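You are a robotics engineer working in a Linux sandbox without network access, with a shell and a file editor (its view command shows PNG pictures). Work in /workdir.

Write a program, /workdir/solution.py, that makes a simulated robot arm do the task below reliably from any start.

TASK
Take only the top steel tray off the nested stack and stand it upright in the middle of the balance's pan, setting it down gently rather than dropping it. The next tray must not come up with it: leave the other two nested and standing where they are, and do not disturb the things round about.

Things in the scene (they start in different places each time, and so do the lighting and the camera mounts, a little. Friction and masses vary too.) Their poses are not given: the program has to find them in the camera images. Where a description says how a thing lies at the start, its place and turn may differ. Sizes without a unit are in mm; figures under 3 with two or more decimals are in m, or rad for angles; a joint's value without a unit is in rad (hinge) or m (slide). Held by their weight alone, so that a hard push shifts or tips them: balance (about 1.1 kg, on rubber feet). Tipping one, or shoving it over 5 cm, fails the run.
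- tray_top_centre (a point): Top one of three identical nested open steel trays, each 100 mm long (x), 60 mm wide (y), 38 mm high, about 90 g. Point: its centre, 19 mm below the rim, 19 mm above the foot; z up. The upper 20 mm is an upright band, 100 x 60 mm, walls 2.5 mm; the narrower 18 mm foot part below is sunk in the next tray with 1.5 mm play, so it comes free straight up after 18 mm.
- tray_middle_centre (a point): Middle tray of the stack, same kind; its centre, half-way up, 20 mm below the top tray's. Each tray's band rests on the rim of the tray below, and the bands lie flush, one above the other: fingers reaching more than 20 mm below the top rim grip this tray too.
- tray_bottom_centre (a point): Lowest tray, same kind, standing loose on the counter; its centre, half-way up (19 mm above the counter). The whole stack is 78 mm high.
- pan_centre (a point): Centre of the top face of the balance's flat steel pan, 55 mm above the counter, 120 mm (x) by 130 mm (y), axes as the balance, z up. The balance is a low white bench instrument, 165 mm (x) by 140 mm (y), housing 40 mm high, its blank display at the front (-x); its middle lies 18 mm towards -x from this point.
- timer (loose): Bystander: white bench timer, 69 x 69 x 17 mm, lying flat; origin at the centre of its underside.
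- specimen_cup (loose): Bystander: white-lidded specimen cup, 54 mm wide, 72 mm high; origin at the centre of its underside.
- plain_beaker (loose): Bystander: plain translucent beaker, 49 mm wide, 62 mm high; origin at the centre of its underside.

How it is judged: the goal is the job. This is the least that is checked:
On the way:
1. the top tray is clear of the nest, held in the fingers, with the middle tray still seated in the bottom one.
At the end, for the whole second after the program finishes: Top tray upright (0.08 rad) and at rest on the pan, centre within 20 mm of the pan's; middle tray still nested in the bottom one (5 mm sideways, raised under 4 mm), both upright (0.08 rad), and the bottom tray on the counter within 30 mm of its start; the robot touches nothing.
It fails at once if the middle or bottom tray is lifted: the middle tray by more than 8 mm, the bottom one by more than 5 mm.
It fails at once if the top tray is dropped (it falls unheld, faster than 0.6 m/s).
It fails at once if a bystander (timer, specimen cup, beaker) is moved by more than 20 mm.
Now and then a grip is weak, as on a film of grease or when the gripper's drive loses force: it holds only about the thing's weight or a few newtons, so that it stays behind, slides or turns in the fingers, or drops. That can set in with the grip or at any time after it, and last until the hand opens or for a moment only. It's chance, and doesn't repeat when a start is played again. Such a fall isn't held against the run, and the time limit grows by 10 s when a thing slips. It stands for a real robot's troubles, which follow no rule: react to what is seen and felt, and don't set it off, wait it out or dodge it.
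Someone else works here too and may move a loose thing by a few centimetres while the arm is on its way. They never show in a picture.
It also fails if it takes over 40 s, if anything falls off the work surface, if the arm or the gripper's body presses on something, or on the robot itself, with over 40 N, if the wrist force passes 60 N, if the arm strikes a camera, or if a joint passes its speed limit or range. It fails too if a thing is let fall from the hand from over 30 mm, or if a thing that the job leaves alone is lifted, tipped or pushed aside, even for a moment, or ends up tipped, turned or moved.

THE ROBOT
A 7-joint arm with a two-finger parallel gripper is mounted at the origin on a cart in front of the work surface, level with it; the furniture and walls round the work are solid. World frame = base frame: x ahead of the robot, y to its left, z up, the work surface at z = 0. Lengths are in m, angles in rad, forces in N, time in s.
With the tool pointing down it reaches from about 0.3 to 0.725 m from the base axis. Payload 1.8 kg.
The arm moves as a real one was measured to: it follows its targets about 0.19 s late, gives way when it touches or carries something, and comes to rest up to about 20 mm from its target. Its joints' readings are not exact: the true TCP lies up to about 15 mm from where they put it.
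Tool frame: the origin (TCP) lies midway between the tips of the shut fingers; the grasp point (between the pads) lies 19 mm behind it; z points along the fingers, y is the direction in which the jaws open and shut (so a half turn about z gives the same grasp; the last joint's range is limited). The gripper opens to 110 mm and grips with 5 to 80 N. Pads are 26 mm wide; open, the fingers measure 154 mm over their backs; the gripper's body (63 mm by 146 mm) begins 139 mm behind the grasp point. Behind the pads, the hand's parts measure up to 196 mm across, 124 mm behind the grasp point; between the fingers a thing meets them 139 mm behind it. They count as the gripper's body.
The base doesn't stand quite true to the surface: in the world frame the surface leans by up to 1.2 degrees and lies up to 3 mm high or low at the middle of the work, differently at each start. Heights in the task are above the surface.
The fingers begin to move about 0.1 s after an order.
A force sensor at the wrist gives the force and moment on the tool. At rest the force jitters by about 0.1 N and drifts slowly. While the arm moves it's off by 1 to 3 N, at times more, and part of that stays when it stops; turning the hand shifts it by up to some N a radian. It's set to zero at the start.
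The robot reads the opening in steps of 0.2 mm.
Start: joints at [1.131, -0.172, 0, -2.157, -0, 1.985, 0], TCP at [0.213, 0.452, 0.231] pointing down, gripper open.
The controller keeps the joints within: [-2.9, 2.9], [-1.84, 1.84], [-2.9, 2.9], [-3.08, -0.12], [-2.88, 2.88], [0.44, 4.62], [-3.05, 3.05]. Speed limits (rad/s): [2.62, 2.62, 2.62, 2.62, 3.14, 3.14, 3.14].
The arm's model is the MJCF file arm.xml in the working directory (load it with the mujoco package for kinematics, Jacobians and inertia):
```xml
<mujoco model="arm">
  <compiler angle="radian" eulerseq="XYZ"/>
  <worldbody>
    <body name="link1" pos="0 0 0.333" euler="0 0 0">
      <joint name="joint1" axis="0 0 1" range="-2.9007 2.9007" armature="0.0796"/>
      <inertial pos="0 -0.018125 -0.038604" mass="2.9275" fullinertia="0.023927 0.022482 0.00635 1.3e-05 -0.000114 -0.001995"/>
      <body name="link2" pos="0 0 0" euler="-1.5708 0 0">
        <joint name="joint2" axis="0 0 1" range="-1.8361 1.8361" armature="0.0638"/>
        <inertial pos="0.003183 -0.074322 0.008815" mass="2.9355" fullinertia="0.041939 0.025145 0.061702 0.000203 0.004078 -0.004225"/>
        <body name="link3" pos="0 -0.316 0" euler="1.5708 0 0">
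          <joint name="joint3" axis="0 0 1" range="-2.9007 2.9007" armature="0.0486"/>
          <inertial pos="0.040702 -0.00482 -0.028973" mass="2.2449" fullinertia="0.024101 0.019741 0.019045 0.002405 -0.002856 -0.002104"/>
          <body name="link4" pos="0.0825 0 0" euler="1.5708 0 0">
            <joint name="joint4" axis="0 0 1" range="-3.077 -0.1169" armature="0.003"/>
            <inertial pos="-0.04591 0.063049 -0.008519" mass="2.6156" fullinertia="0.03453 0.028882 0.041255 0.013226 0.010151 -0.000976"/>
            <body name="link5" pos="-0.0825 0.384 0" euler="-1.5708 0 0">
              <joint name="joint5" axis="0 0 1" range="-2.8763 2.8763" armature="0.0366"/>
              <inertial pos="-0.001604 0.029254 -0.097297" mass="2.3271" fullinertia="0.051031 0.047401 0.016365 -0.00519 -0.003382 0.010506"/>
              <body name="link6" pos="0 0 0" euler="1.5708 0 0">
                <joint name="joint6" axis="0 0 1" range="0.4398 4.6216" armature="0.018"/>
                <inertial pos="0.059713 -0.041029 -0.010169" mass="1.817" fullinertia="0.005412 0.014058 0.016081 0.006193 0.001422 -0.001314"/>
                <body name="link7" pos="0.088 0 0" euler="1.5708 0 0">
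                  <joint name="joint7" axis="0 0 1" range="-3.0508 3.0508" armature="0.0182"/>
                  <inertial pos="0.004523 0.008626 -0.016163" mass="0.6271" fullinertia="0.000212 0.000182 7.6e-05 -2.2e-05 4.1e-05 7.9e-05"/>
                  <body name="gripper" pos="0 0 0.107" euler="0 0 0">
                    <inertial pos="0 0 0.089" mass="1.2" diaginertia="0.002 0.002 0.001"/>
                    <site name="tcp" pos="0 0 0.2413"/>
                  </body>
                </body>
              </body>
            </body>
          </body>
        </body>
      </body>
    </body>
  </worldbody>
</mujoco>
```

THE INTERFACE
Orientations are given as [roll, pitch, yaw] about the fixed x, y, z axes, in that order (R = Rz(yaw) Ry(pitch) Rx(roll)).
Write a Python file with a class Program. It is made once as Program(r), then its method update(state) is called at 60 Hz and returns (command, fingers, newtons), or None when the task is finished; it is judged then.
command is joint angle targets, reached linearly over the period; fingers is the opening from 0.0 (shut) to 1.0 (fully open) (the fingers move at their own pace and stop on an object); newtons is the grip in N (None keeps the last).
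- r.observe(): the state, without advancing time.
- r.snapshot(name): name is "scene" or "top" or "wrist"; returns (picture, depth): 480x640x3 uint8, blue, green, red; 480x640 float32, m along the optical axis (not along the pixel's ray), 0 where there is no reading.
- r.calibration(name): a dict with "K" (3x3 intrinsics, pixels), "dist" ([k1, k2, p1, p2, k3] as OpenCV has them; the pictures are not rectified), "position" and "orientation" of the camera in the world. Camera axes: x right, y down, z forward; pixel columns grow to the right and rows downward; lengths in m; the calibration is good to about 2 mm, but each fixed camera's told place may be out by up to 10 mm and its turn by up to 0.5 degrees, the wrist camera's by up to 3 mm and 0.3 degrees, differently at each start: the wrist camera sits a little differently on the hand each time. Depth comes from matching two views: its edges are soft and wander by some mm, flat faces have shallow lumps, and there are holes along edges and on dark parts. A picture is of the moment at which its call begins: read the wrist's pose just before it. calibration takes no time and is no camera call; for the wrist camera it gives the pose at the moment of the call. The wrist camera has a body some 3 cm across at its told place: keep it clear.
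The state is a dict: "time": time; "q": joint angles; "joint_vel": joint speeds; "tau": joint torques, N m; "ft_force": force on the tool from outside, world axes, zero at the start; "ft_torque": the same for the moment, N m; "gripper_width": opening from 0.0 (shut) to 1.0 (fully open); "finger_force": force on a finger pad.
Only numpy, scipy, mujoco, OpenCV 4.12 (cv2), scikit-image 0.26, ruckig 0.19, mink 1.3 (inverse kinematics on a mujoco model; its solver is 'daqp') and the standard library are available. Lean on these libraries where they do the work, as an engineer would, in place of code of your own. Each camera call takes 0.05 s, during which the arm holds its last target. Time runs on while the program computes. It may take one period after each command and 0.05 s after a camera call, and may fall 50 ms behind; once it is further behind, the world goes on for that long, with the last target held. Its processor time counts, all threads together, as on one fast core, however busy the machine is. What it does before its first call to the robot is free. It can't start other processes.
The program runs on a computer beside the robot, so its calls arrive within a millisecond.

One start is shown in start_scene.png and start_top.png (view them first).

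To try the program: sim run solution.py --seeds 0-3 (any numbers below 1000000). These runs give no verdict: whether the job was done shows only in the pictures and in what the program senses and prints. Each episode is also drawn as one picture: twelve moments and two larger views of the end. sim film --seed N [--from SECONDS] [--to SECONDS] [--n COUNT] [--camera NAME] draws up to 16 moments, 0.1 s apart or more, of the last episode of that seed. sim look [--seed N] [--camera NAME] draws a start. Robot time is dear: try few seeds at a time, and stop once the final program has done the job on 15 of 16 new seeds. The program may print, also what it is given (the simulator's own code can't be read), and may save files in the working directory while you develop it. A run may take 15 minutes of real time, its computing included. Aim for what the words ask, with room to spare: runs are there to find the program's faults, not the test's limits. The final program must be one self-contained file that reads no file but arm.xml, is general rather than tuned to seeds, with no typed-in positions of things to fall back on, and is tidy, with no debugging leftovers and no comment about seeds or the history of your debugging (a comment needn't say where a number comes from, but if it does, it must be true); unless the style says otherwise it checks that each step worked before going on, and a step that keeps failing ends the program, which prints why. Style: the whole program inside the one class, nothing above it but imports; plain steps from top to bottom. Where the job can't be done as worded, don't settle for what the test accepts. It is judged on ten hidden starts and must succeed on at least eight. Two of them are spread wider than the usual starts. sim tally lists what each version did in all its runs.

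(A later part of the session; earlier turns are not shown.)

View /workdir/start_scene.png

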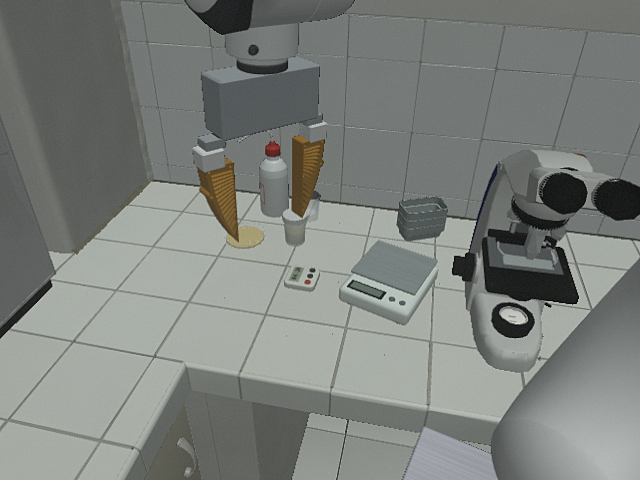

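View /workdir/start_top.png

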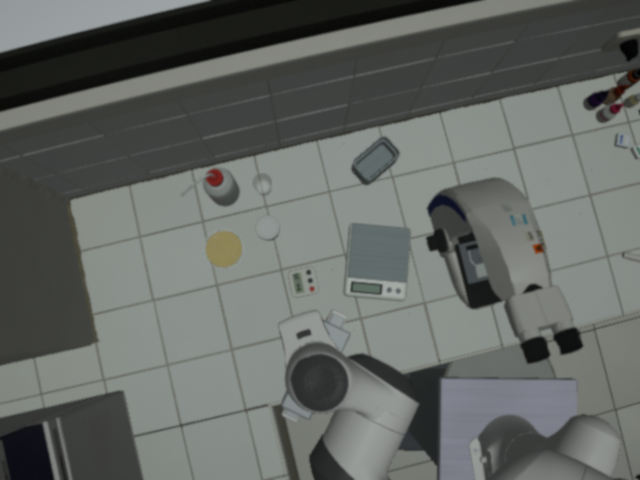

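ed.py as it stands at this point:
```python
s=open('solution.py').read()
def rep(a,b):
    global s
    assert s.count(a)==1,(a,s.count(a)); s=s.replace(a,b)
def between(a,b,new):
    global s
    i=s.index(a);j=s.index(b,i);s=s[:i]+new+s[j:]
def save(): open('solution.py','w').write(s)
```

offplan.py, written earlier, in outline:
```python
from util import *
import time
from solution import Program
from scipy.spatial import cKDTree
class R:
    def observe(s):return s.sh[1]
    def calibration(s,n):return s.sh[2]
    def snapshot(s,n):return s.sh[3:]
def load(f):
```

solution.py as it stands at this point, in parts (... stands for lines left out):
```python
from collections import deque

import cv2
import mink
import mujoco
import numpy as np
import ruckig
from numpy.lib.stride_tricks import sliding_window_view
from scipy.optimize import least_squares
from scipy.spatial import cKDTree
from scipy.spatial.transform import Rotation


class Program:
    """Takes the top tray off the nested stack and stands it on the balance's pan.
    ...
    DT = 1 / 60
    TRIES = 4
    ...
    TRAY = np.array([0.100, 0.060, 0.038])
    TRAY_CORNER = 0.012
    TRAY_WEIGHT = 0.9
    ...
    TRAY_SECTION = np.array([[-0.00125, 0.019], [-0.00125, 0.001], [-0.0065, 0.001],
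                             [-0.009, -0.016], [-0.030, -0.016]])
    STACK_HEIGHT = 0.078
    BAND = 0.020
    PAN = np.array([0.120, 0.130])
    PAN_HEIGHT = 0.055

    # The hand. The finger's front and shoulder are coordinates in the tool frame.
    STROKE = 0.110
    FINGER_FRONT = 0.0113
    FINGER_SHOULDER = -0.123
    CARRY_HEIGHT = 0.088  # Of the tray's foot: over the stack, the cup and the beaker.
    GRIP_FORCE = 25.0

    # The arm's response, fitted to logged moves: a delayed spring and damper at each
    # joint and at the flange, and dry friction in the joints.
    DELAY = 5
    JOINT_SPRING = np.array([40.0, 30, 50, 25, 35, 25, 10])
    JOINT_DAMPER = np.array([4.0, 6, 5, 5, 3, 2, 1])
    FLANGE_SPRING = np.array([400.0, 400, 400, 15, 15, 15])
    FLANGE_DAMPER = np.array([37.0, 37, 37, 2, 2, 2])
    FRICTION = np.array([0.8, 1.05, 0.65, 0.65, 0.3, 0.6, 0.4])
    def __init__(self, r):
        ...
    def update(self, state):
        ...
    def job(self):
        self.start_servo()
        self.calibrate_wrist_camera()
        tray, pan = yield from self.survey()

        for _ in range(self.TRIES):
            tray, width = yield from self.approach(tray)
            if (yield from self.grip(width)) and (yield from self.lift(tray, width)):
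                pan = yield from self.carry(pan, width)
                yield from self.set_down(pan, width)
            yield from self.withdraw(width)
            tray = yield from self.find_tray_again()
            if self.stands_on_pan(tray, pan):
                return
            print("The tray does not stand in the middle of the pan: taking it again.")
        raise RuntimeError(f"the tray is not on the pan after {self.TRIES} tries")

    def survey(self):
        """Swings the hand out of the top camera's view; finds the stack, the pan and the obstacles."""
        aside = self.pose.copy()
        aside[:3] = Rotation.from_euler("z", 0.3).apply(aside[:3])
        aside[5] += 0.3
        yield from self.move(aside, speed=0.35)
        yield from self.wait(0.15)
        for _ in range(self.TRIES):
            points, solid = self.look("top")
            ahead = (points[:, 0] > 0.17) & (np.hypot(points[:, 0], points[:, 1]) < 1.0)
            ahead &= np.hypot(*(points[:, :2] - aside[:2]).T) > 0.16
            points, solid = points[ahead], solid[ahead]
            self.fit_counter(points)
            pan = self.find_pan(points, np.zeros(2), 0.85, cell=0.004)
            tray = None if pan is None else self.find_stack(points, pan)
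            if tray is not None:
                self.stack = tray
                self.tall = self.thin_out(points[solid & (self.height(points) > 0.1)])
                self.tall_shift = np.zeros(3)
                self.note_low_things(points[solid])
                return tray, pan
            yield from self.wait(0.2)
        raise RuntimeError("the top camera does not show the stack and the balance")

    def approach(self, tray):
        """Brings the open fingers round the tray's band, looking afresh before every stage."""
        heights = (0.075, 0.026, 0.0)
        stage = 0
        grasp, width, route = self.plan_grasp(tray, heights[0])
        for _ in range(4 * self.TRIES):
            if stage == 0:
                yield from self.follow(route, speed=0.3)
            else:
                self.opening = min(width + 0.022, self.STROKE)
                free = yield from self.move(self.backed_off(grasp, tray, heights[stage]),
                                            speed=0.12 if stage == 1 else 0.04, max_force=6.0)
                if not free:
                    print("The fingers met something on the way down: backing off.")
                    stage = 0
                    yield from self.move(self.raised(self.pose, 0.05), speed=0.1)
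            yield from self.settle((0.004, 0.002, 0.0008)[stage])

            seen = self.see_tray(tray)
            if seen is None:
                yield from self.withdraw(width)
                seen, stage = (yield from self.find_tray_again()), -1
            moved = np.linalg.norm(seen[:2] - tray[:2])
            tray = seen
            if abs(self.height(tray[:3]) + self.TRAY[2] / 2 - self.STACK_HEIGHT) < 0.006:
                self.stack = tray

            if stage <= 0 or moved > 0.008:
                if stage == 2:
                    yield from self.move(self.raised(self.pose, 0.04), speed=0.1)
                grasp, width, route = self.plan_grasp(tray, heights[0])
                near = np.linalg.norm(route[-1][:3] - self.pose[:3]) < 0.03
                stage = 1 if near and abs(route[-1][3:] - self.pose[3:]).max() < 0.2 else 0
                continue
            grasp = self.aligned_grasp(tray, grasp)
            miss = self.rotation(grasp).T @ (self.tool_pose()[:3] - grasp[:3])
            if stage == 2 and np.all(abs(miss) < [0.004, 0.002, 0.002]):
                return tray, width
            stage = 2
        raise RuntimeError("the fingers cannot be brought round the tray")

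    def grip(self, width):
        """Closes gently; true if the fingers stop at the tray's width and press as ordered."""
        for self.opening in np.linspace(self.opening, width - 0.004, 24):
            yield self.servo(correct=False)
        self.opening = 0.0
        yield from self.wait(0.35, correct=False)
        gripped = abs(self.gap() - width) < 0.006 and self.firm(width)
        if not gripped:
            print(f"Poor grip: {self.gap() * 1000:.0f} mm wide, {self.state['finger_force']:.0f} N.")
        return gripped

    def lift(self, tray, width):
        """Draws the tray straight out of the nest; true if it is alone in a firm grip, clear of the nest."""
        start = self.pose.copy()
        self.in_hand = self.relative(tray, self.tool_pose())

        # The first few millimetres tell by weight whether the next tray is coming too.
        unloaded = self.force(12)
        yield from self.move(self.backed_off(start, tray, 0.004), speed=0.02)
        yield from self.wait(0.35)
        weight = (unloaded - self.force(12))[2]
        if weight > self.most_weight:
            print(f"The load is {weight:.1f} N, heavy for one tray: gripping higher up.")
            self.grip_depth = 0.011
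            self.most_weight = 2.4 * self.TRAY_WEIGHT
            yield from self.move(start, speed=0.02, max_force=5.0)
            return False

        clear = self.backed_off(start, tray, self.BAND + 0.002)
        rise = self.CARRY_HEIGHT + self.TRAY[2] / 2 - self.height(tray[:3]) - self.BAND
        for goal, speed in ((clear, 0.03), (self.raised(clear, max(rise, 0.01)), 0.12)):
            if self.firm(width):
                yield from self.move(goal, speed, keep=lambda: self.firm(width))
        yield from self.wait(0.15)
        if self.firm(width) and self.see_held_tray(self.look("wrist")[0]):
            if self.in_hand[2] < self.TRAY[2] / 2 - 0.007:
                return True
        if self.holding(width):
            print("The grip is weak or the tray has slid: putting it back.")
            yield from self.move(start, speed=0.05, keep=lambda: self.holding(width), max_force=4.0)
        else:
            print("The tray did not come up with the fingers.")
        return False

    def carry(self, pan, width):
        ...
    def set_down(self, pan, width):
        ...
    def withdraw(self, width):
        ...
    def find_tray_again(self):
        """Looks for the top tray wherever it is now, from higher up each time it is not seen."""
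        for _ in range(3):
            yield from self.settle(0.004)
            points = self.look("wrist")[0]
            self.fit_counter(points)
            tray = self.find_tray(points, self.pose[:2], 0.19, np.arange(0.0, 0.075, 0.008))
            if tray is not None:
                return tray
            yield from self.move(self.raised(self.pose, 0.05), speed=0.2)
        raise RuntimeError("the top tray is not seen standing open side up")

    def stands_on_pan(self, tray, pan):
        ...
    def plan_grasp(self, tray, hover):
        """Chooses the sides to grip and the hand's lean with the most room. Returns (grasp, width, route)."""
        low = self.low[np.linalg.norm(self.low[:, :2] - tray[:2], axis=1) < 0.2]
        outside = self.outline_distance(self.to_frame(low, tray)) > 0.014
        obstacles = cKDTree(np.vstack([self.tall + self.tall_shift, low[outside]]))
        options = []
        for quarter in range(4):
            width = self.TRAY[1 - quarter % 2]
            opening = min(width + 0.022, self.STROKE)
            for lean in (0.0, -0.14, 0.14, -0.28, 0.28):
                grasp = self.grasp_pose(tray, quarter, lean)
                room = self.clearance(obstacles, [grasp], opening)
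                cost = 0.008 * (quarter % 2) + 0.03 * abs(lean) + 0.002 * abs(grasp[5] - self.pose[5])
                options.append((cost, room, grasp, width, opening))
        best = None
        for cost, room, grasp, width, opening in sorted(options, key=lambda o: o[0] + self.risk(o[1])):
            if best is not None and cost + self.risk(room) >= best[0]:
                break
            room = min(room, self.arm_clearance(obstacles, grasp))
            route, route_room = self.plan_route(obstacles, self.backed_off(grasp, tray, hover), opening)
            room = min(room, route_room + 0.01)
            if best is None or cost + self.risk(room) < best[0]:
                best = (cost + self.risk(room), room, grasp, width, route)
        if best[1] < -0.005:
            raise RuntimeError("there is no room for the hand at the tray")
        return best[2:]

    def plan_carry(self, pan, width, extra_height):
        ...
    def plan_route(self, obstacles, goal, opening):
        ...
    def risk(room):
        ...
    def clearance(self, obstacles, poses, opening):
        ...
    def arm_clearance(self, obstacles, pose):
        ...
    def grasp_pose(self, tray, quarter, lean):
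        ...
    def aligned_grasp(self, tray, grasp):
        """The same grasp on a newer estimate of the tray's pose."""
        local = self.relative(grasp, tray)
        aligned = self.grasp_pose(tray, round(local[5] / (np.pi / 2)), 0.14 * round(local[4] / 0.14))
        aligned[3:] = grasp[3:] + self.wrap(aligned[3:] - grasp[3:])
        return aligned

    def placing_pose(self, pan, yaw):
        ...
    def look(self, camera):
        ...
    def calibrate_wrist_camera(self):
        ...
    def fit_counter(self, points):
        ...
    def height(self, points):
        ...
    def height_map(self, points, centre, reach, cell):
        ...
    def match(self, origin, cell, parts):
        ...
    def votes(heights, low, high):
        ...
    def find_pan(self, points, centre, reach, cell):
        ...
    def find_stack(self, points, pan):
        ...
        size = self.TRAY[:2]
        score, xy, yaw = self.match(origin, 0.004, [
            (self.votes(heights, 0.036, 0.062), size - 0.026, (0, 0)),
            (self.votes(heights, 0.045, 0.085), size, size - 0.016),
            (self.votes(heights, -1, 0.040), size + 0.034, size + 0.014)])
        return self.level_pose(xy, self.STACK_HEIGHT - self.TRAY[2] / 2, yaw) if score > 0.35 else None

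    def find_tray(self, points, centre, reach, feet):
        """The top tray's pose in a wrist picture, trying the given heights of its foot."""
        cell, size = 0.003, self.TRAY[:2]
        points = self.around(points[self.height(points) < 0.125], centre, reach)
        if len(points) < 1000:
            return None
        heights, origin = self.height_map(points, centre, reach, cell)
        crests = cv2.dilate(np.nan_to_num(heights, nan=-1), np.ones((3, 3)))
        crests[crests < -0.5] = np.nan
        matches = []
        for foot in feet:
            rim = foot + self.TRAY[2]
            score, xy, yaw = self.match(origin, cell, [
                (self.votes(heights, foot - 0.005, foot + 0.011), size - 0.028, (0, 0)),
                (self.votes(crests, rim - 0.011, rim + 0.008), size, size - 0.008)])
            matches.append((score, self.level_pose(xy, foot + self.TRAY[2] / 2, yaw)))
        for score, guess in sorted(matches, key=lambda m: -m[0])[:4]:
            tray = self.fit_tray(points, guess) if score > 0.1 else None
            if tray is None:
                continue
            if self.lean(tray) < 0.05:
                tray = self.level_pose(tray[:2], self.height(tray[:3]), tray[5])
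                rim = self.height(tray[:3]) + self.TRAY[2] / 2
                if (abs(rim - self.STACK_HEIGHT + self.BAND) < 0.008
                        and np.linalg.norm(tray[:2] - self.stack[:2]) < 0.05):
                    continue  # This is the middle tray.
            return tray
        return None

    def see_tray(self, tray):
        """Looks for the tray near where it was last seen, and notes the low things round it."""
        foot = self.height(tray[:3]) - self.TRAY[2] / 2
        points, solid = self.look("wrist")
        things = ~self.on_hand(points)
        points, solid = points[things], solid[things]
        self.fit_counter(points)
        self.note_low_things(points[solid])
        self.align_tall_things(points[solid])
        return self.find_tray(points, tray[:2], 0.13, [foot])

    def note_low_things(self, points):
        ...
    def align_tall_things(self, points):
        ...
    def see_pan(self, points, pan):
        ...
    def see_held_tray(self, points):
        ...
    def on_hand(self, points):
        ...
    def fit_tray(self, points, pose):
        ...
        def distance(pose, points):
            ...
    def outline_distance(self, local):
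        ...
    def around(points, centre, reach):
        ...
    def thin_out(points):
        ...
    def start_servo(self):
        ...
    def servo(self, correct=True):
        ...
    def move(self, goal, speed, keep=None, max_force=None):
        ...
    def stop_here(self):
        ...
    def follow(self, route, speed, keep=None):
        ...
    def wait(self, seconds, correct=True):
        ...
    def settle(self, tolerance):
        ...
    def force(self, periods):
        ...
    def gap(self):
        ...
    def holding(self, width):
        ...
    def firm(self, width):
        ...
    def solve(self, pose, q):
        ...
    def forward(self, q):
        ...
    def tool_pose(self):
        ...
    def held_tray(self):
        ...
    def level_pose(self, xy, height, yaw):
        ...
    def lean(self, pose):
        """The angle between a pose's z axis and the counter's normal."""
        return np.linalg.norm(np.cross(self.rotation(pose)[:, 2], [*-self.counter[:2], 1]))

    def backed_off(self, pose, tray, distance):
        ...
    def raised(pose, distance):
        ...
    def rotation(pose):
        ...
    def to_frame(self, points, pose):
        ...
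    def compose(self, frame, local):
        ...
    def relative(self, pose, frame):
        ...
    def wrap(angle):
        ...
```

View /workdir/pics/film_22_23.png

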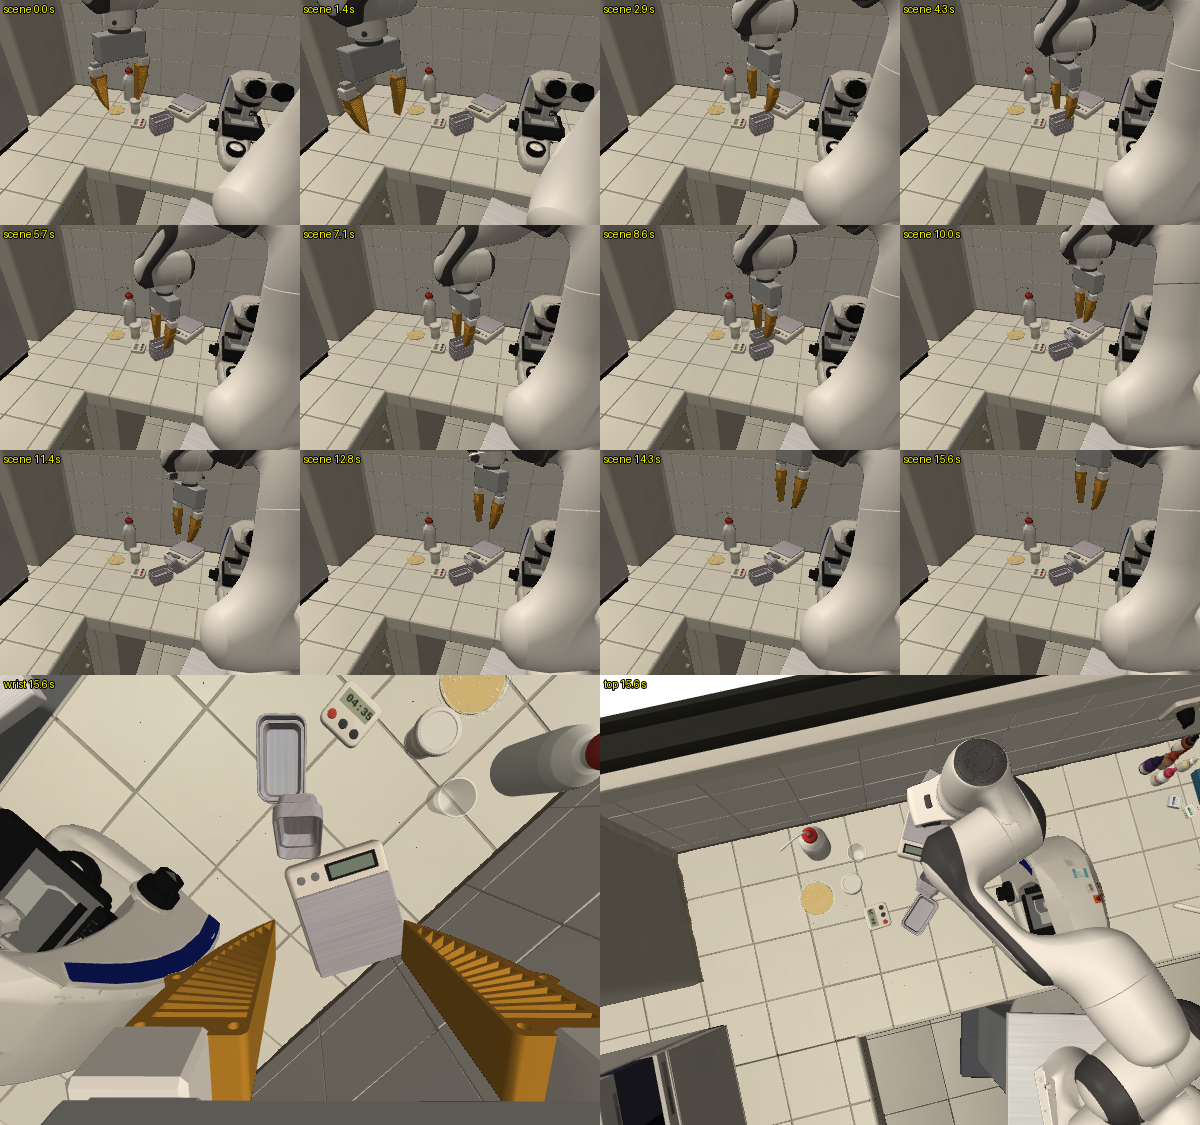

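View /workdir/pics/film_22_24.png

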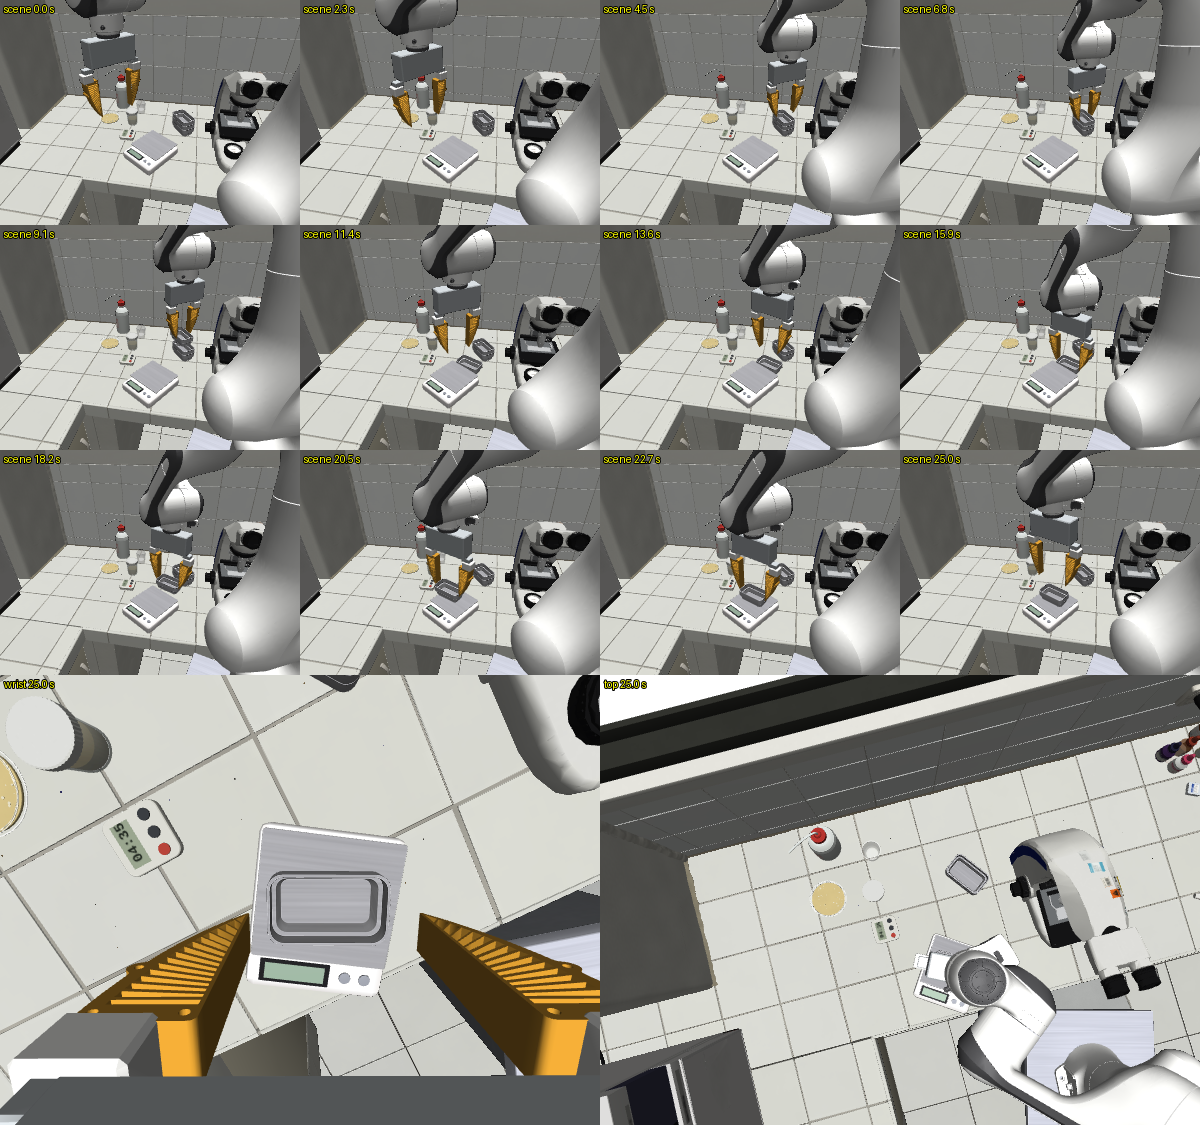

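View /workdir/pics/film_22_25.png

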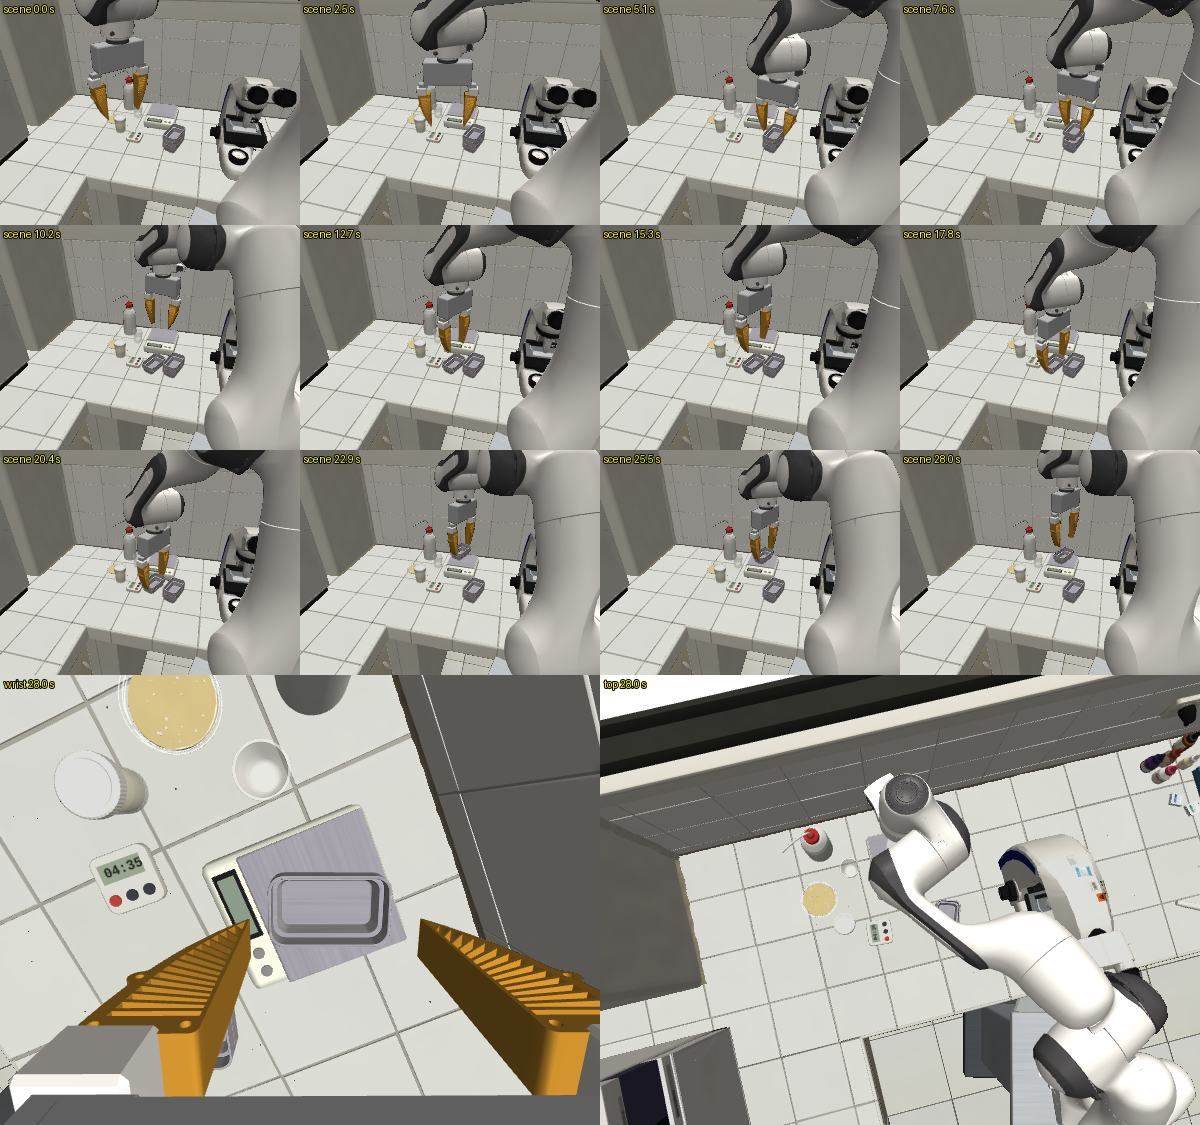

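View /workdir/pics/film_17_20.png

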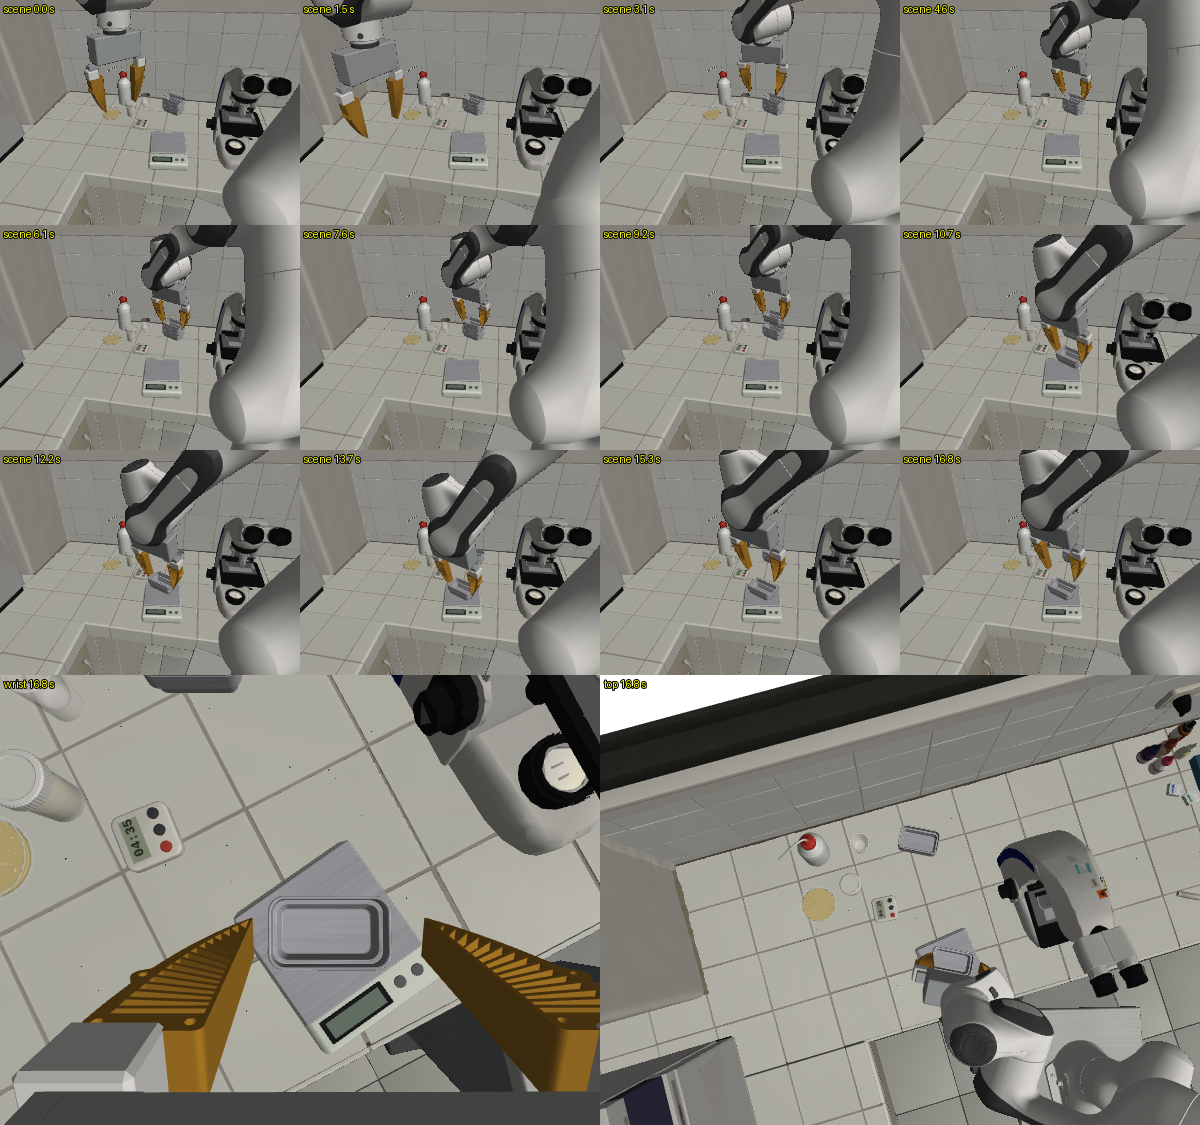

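```bash
cd /workdir; cp solution.py v1.py; python3 - <<'E'
from ed import *
between("    def find_tray(self","    def see_tray",'''    def find_tray(self, points, centre, reach):
        """The top tray's pose in a wrist picture: standing level or, failing that, leaning on something."""
        points = self.around(points[abs(self.height(points) - 0.06) < 0.07], centre, reach)
        if len(points) < 1000:
            return None
        for leans in ([0.0], [0.3, 0.6, 0.9]):
            for guess in self.tray_guesses(points, leans):
                tray = self.fit_tray(points, guess)
                if tray is None or self.rotation(tray)[2, 2] < 0.4:
                    continue
                if self.lean(tray) < 0.05:
                    tray = self.level_pose(tray[:2], self.height(tray[:3]), tray[5])
                rim = self.height(tray[:3]) + self.TRAY[2] / 2
                middle_tray = (abs(rim - self.STACK_HEIGHT + self.BAND) < 0.008 and self.lean(tray) < 0.05
                               and np.linalg.norm(tray[:2] - self.stack[:2]) < 0.05)
                if not middle_tray:
                    return tray
                points = points[(self.outline_distance(self.to_frame(points, tray)) > 0.003)
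                                | (self.height(points) > rim + 0.003)]
        return None

    def tray_guesses(self, points, leans):
        """Up to four poses at which both the tray's floor and its rim meet seen points, best first."""
        cell = 0.004
        origin = points.min(axis=0) - 0.08
        cells = np.rint((points - origin) / cell).astype(int)
        seen = np.zeros(cells.max(axis=0) + 21, bool)
        seen[tuple(cells.T)] = True
        places = np.argwhere(seen[::2, ::2]) * [2, 2, 1]
        places = places[self.height(origin + cell * places) > (0.008 if leans[0] else -0.002)]
        seen = maximum_filter(seen, 3)

        floor = [(x, y, 0) for x in np.linspace(-0.034, 0.034, 5) for y in (-0.014, 0, 0.014)]
        rim = ([(x, y, 0.034) for x in np.linspace(-0.036, 0.036, 7) for y in (-0.029, 0.029)]
               + [(x, y, 0.034) for x in (-0.049, 0.049) for y in np.linspace(-0.018, 0.018, 4)])
        turns = Rotation.from_euler("ZYZ", [
            (towards, lean, spin) for lean in leans for spin in np.arange(12) * np.pi / 12
            for towards in (np.arange(12) * np.pi / 6 if lean else [0.0])])
        flat, starts = seen.ravel(), places @ seen.strides
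        scores = np.array([flat[starts[:, None] + np.rint(turn.apply(floor + rim) / cell).astype(int) @ seen.strides]
                           .mean(axis=1) for turn in turns])

        guesses = []
        while len(guesses) < 4 and scores.max(initial=0) > 0.6:
            turn, place = np.unravel_index(scores.argmax(), scores.shape)
            centre = origin + cell * places[place] - turns[turn].apply([0, 0, self.TRAY_SECTION[-1, 1]])
            guesses.append(np.r_[centre, turns[turn].as_euler("xyz")])
            scores[:, cell * np.linalg.norm(places - places[place], axis=1) < 0.025] = 0
        return guesses

''')
rep("from scipy.optimize","from scipy.ndimage import maximum_filter\nfrom scipy.optimize")
rep("        foot = self.height(tray[:3]) - self.TRAY[2] / 2\n","")
rep("tray[:2], 0.13, [foot])","tray[:2], 0.13)")
rep("self.find_tray(points, self.pose[:2], 0.19, np.arange(0.0, 0.075, 0.008))","self.find_tray(points[~self.on_hand(points)], self.pose[:2], 0.22)")
rep('''        for _ in range(3):
            yield from self.settle(0.004)
            points''','''        for rise in (0.0, 0.05, 0.05):
            yield from self.move(self.raised(self.pose, rise), speed=0.2)
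            yield from self.settle(0.004)
            points''')
rep('''                return tray
            yield from self.move(self.raised(self.pose, 0.05), speed=0.2)
''','''                return tray
''')
rep("not seen standing open side up","not seen open side up")
# weighing baseline
rep('''        unloaded = self.force(12)
''','')
rep("(unloaded - self.force(12))","(self.unloaded - self.force(12))")
rep('''width - 0.004, 24):
            yield self.servo(correct=False)
''','''width + 0.004, 18):
            yield self.servo(correct=False)
        self.unloaded = self.force(12)
        for self.opening in np.linspace(self.opening, width - 0.004, 8):
            yield self.servo(correct=False)
''')
# leaning trays
rep('''        rise = self.CARRY_HEIGHT + self.TRAY[2] / 2 - self.height(tray[:3]) - self.BAND
        for goal, speed in ((clear, 0.03), (self.raised(clear, max(rise, 0.01)), 0.12)):''','''        lowest = self.height(tray[:3]) - abs(self.rotation(tray)[2]) @ self.TRAY / 2
        high = self.raised(clear, max(self.CARRY_HEIGHT - lowest - (clear - start)[2], 0.01))
        for goal, speed in ((clear, 0.03), (high, 0.12)):''')
rep('''            for lean in (0.0, -0.14, 0.14, -0.28, 0.28):
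''','''            for lean in self.LEAN_STEP * (np.arange(-2, 3) if self.lean(tray) < 0.3 else np.arange(-4, 5)):
''')
rep('''                cost = 0.008 * (quarter % 2) + 0.03 * abs(lean) + 0.002 * abs(grasp[5] - self.pose[5])
''','''                cost = (0.008 * (quarter % 2) + 0.02 * self.lean(grasp) + 0.01 * abs(lean)
                        + 0.002 * abs(grasp[5] - self.pose[5]))
''')
rep('''        aligned = self.grasp_pose(tray, round(local[5] / (np.pi / 2)), 0.14 * round(local[4] / 0.14))
''','''        lean = self.LEAN_STEP * round(local[4] / self.LEAN_STEP)
        aligned = self.grasp_pose(tray, round(local[5] / (np.pi / 2)), lean)
''')
rep("    GRIP_FORCE = 25.0\n","    GRIP_FORCE = 25.0\n    LEAN_STEP = 0.14\n")
rep('"""The angle between a pose\'s z axis and the counter\'s normal."""','"""The sine of the angle between a pose\'s z axis and the counter\'s normal."""')
rep("if abs(self.height(tray[:3]) + self.TRAY[2] / 2 - self.STACK_HEIGHT) < 0.006:","if (abs(self.height(tray[:3]) + self.TRAY[2] / 2 - self.STACK_HEIGHT) < 0.006\n                    and self.lean(tray) < 0.05):")
save()
E
cat > offreg.py <<'E'
from offplan import *
for f in sorted(glob.glob('data/run*')):
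    p,r,shots,tray,pan=load(f);log=pickle.load(open(f,'rb'))[0];print(f)
    for sh in shots[2:]:
        ph=[l[4] for l in log if l[0]['time']<sh[1]['time']-1e-6][-1];r.sh=sh;t=time.process_time()
        if ph.startswith('approach/s'): s=p.see_tray(tray)
        elif 'find_tray_again' in ph:
            pts=p.look('wrist')[0];p.fit_counter(pts);s=p.find_tray(pts[~p.on_hand(pts)],p.tool_pose()[:2],.22)
        else: continue
        if s is not None:
            tray=s
            if abs(p.height(s[:3])-.059)<.006:p.stack=s
        print('  %.1f %s %.2fs'%(sh[1]['time'],ph[:8],time.process_time()-t),None if s is None else ('%s h %.1f'%(s*1e3,p.height(s[:3])*1e3)))
        if s is not None and p.lean(s)>.1:
            p.start_servo();pts,so=p.look('wrist');p.note_low_things(pts[so]);g=p.plan_grasp(s,.075);print('    ',g[0]*1e3,g[1],p.relative(g[0],s)*1e3)
E
OMP_NUM_THREADS=1 OPENBLAS_NUM_THREADS=1 python3 offreg.py
```

```text
data/run_274104.pkl
  3.4 approach 0.28s [446.3 463.6  61.4 -31.3 -13.7 566. ] h 59.9
  5.2 approach 0.36s [445.5 464.4  61.3 -30.5 -14.1 569.5] h 59.9
  6.2 approach 0.37s [445.  465.   61.4 -30.3 -14.2 577.4] h 59.8
  14.0 find_tra 0.38s [392.4 296.9  76.9 -28.5  -9.9 563. ] h 75.4
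  14.1 find_tra 0.38s [392.4 297.   76.8 -28.5  -9.8 566.2] h 75.2
data/run_286985.pkl
  4.0 approach 0.35s [ 644.6  258.1   66.4   11.8   22.8 2568. ] h 59.5
  5.8 approach 0.37s [ 643.9  259.2   66.1   10.9   22.  2568.9] h 59.5
  6.8 approach 0.38s [ 643.5  260.    65.9   10.9   21.5 2571.9] h 59.4
  15.8 find_tra 0.33s [ 494.8  387.3   81.     4.6   23.8 2570.3] h 74.8
  15.8 find_tra 0.44s [ 494.8  387.2   81.     4.5   23.9 2567.8] h 74.8
data/run_287084.pkl
  3.2 approach 0.18s [ 405.7  389.1   63.8    2.3   33.1 2576.1] h 59.8
  4.2 approach 0.23s [ 404.2  390.3   63.6    1.9   32.  2580.7] h 59.7
  5.3 approach 0.19s [ 403.6  390.8   63.6    1.8   31.3 2580.3] h 59.7
  11.1 find_tra 0.99s [ 483.8  362.9   50.8  -10.4  888.8 -518.3] h 47.0
     [ 490.5  359.2   57.  3148.5 -328.8 2629.2] 0.06 [    0.     -0.      9.8 -3141.6   560.  -3141.6]
  12.2 find_tra 0.91s [ 485.   361.7   50.7   -3.6  877.4 -524.6] h 46.9
     [ 491.5  358.    56.9 3144.  -317.4 2619. ] 0.06 [    0.      0.      9.8 -3141.6   560.  -3141.6]
  13.4 find_tra 1.11s [ 485.8  360.7   50.4   -4.4  873.6 -534.6] h 46.6
     [ 492.3  356.9   56.7 3144.6 -313.6 2609.5] 0.06 [    0.      0.      9.8 -3141.6   560.  -3141.6]
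data/run_287649.pkl
  3.8 approach 0.23s [ 580.2  313.2   60.9  -31.9   10.8 1554.1] h 59.7
  5.6 approach 0.24s [ 579.7  315.1   60.8  -31.8   10.1 1562. ] h 59.6
  6.6 approach 0.25s [ 579.4  315.8   60.6  -31.6    9.5 1560.5] h 59.5
  14.6 find_tra 0.25s [ 383.5  336.9   72.   -32.1    5.6 1557.7] h 74.9
  14.7 find_tra 0.25s [ 383.5  337.    72.   -32.1    5.7 1557.2] h 74.9
data/run_288606.pkl
  3.7 approach 0.18s [550.  344.7  57.4  -9.9 -10.4 904.6] h 59.7
  5.2 approach 0.21s [549.2 345.9  57.5  -9.4 -10.6 907.8] h 59.7
  6.2 approach 0.19s [549.  346.6  57.6  -8.9 -10.9 908.6] h 59.7
  14.2 find_tra 0.21s [352.6 380.   73.1  -6.9 -15.2 912.2] h 75.2
  14.3 find_tra 0.22s [352.7 379.9  73.1  -6.8 -15.3 912.3] h 75.2
data/run_293603.pkl
  3.5 approach 0.18s [493.2 302.4  60.5 -15.7 -19.6 891.1] h 59.6
  4.5 approach 0.18s [492.7 303.5  60.1 -14.6 -19.2 887.2] h 59.6
  5.6 approach 0.20s [492.4 304.1  60.  -14.4 -19.2 898.1] h 59.6
  11.7 find_tra 0.20s [ 382.5  326.6   20.2  -22.6  -15.4 1355.9] h 19.6
  13.4 approach 0.23s [ 382.3  327.7   19.   -23.6  -13.8 1354.8] h 19.6
  14.4 approach 0.24s [ 381.4  328.4   18.7  -21.3  -14.1 1356.7] h 19.5
  15.5 approach 0.26s [ 381.   328.8   18.5  -20.6  -14.4 1357.4] h 19.4
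  23.5 find_tra 0.23s [ 268.8  344.4   73.1  -23.8  -17.  1356.9] h 74.9
  23.5 find_tra 0.21s [ 268.9  344.7   73.3  -24.4  -16.9 1361.6] h 75.1
data/run_295587.pkl
  3.2 approach 0.17s [393.6 365.2  58.9  -4.3 -18.1 307.8] h 59.6
  5.0 approach 0.18s [392.5 366.9  58.8  -3.7 -17.6 315.8] h 59.6
  6.0 approach 0.19s [392.  367.6  58.6  -3.  -17.2 320.3] h 59.6
  16.6 find_tra 0.21s [ 629.1  265.7   74.5   -6.7   12.3 2273. ] h 75.0
  16.6 find_tra 0.21s [ 629.2  265.8   74.4   -7.    12.5 2279.6] h 74.9
data/run_297663.pkl
  3.9 approach 0.20s [ 604.8  310.8   61.3  -24.8    7.2 1753.1] h 59.7
  5.7 approach 0.18s [ 603.7  312.3   61.3  -24.5    6.6 1754.1] h 59.7
  6.7 approach 0.19s [ 603.5  313.    61.3  -24.5    6.5 1752.2] h 59.6
  10.3 find_tra 0.19s [ 608.1  310.9   61.5  -24.7    7.5 1757.3] h 59.8
  11.0 approach 0.19s [ 608.   311.4   61.4  -24.6    7.3 1753.2] h 59.7
  12.8 approach 0.17s [ 606.8  313.    61.3  -24.5    6.8 1751.9] h 59.6
  13.9 approach 0.18s [ 606.4  313.8   61.4  -24.7    6.6 1753.9] h 59.7
  23.1 find_tra 0.19s [ 289.5  332.2   73.4  -25.5   -1.2 1747.5] h 75.2
  23.2 find_tra 0.19s [ 289.6  332.1   73.4  -25.5   -1.1 1745.7] h 75.2
data/run_302965.pkl
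  3.8 approach 0.19s [ 590.1  395.6   65.8  -28.    13.7 1342.8] h 59.6
  4.8 approach 0.18s [ 589.9  396.4   65.7  -28.3   12.8 1347.8] h 59.6
  5.8 approach 0.19s [ 589.5  397.    65.5  -28.1   12.5 1349.1] h 59.5
  15.3 find_tra 0.20s [ 284.6  330.7   77.6  -25.     6.7 1335.5] h 75.0
  15.4 find_tra 0.20s [ 284.7  330.6   77.5  -25.1    6.5 1337.6] h 75.0
data/run_315796.pkl
  3.3 approach 0.16s [387.8 329.7  63.  -13.2  -0.5 -67.2] h 59.5
  4.3 approach 0.17s [387.3 330.6  62.7 -12.7   0.  -61.1] h 59.5
  5.3 approach 0.18s [386.8 331.2  62.6 -12.4   0.3 -62.3] h 59.5
  11.1 find_tra 0.19s [ 371.8  410.3   20.9  -16.1   -6.6 -148.8] h 19.5
  13.1 approach 0.21s [ 368.6  412.    22.9  -12.8    0.7 -164. ] h 19.7
  14.7 approach 0.33s [ 369.9  411.1   23.1   13.     0.8 2966. ] h 19.7
  15.7 approach 0.21s [ 368.6  412.2   22.9  -12.5    0.3 -157.4] h 19.6
  16.7 approach 0.24s [ 368.   413.    22.8  -12.3    1.5 -157.4] h 19.7
  17.8 approach 0.25s [ 367.6  413.4   22.6  -12.8    1.9 -159. ] h 19.5
  26.6 find_tra 0.22s [ 554.7  452.6   75.9  -17.8   -3.7 -161.2] h 74.8
  26.6 find_tra 0.21s [ 554.3  452.6   75.9  -17.7   -3.8 -159.9] h 74.8
data/run_316385.pkl
  5.0 approach 0.18s [ 424.4  284.8   61.6  -16.6   -6.9 1118.8] h 59.6
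  6.3 approach 0.18s [ 421.8  286.8   61.2  -12.7   -7.1 1114.4] h 59.6
  7.3 approach 0.19s [ 421.2  287.4   61.1  -12.6   -7.2 1120.3] h 59.6
  15.2 find_tra 0.21s [ 622.8  349.5   78.3  -19.3   -4.  1119.7] h 74.8
data/run_324307.pkl
  3.5 approach 0.18s [ 474.2  442.    59.8    9.    14.6 2629.4] h 59.5
  4.6 approach 0.20s [ 473.2  442.9   59.7    8.5   13.7 2632.9] h 59.5
  5.7 approach 0.20s [ 472.9  443.4   59.6    8.5   13.4 2639.7] h 59.5
  11.6 find_tra 0.21s [ 363.   326.4   76.2    9.2    9.4 2675.6] h 74.9
  12.6 approach 0.19s [ 363.4  326.2   76.3    9.5   10.  2672.4] h 75.1
  13.7 approach 0.21s [ 362.3  327.1   76.     9.     9.1 2671.6] h 74.9
  14.7 approach 0.21s [ 361.8  327.8   75.9    8.8    8.5 2678.5] h 74.9
  21.6 find_tra 0.21s [ 354.7  308.6   76.4    9.6    9.6 2668.1] h 75.0
  21.6 find_tra 0.21s [ 354.7  308.5   76.6    9.     9.9 2673.3] h 75.0
data/run_329469.pkl
  3.1 approach 0.19s [ 368.8  296.5   64.9   10.6    9.6 2599.7] h 59.6
  4.5 approach 0.20s [ 369.5  295.9   65.    10.8   10.  2603. ] h 59.6
  6.0 approach 0.25s [ 368.   297.6   64.7   10.4    8.9 2596.1] h 59.6
  7.0 approach 0.23s [ 367.3  298.1   64.6    9.8    8.5 2601.7] h 59.6
  15.5 find_tra 0.43s [ 479.9  476.5   79.     9.5   16.1 2599.2] h 74.8
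  15.6 find_tra 0.40s [ 479.9  476.5   79.1    9.3   16.  2604.4] h 74.9
data/run_333401.pkl
  4.1 approach 0.20s [658.2 251.3  55.6  -9.2  17.3 678. ] h 60.0
  5.8 approach 0.19s [658.  252.7  55.8  -8.1  16.6 672.2] h 60.0
  6.9 approach 0.20s [657.8 253.5  55.9  -7.7  16.2 681.4] h 60.0
  15.0 find_tra 0.25s [468.  342.8  73.7  -5.2  11.9 667.9] h 75.5
  15.1 find_tra 0.27s [468.  342.7  73.6  -5.2  12.2 667. ] h 75.5
data/run_337979.pkl
  3.4 approach 0.21s [ 431.9  299.3   64.2   17.2    4.3 2729.8] h 59.7
  4.5 approach 0.20s [ 430.2  300.6   63.9   16.9    3.  2738.9] h 59.6
  5.5 approach 0.21s [ 429.9  301.2   63.8   16.2    2.6 2741.7] h 59.6
  9.0 find_tra 0.23s [ 430.9  298.3   64.1   17.3    3.7 2738.9] h 59.6
  9.6 approach 0.22s [ 430.7  298.4   64.1   17.2    3.9 2730.9] h 59.7
  10.5 approach 0.21s [ 429.6  299.5   64.    16.9    3.1 2739.7] h 59.7
  11.5 approach 0.23s [ 429.   300.1   63.9   16.4    2.6 2745.1] h 59.6
  17.3 find_tra 0.41s [ 517.7  423.2   77.3   17.     8.7 2724.5] h 74.9
  18.2 approach 0.24s [ 517.8  423.    77.4   16.9    8.  2741.9] h 74.9
  19.2 approach 0.28s [ 516.4  423.9   77.2   16.6    7.4 2744. ] h 74.9
  20.2 approach 0.28s [ 516.1  424.4   77.2   16.3    7.4 2742.7] h 74.9
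  22.5 find_tra 0.40s [ 517.3  422.8   77.4   16.6    7.5 2744.1] h 74.9
  23.2 approach 0.23s [ 517.7  422.4   77.4   16.8    8.1 2736.8] h 74.9
  24.2 approach 0.23s [ 516.4  423.4   77.3   16.4    7.6 2742.1] h 74.9
  25.3 approach 0.24s [ 515.8  423.9   77.3   16.5    7.  2742.4] h 74.9
  32.1 find_tra 0.36s [ 537.   419.5   77.2   17.7    8.2 2746.2] h 74.9
  32.2 find_tra 0.38s [ 537.1  419.7   77.1   17.5    8.4 2741.1] h 74.9
```

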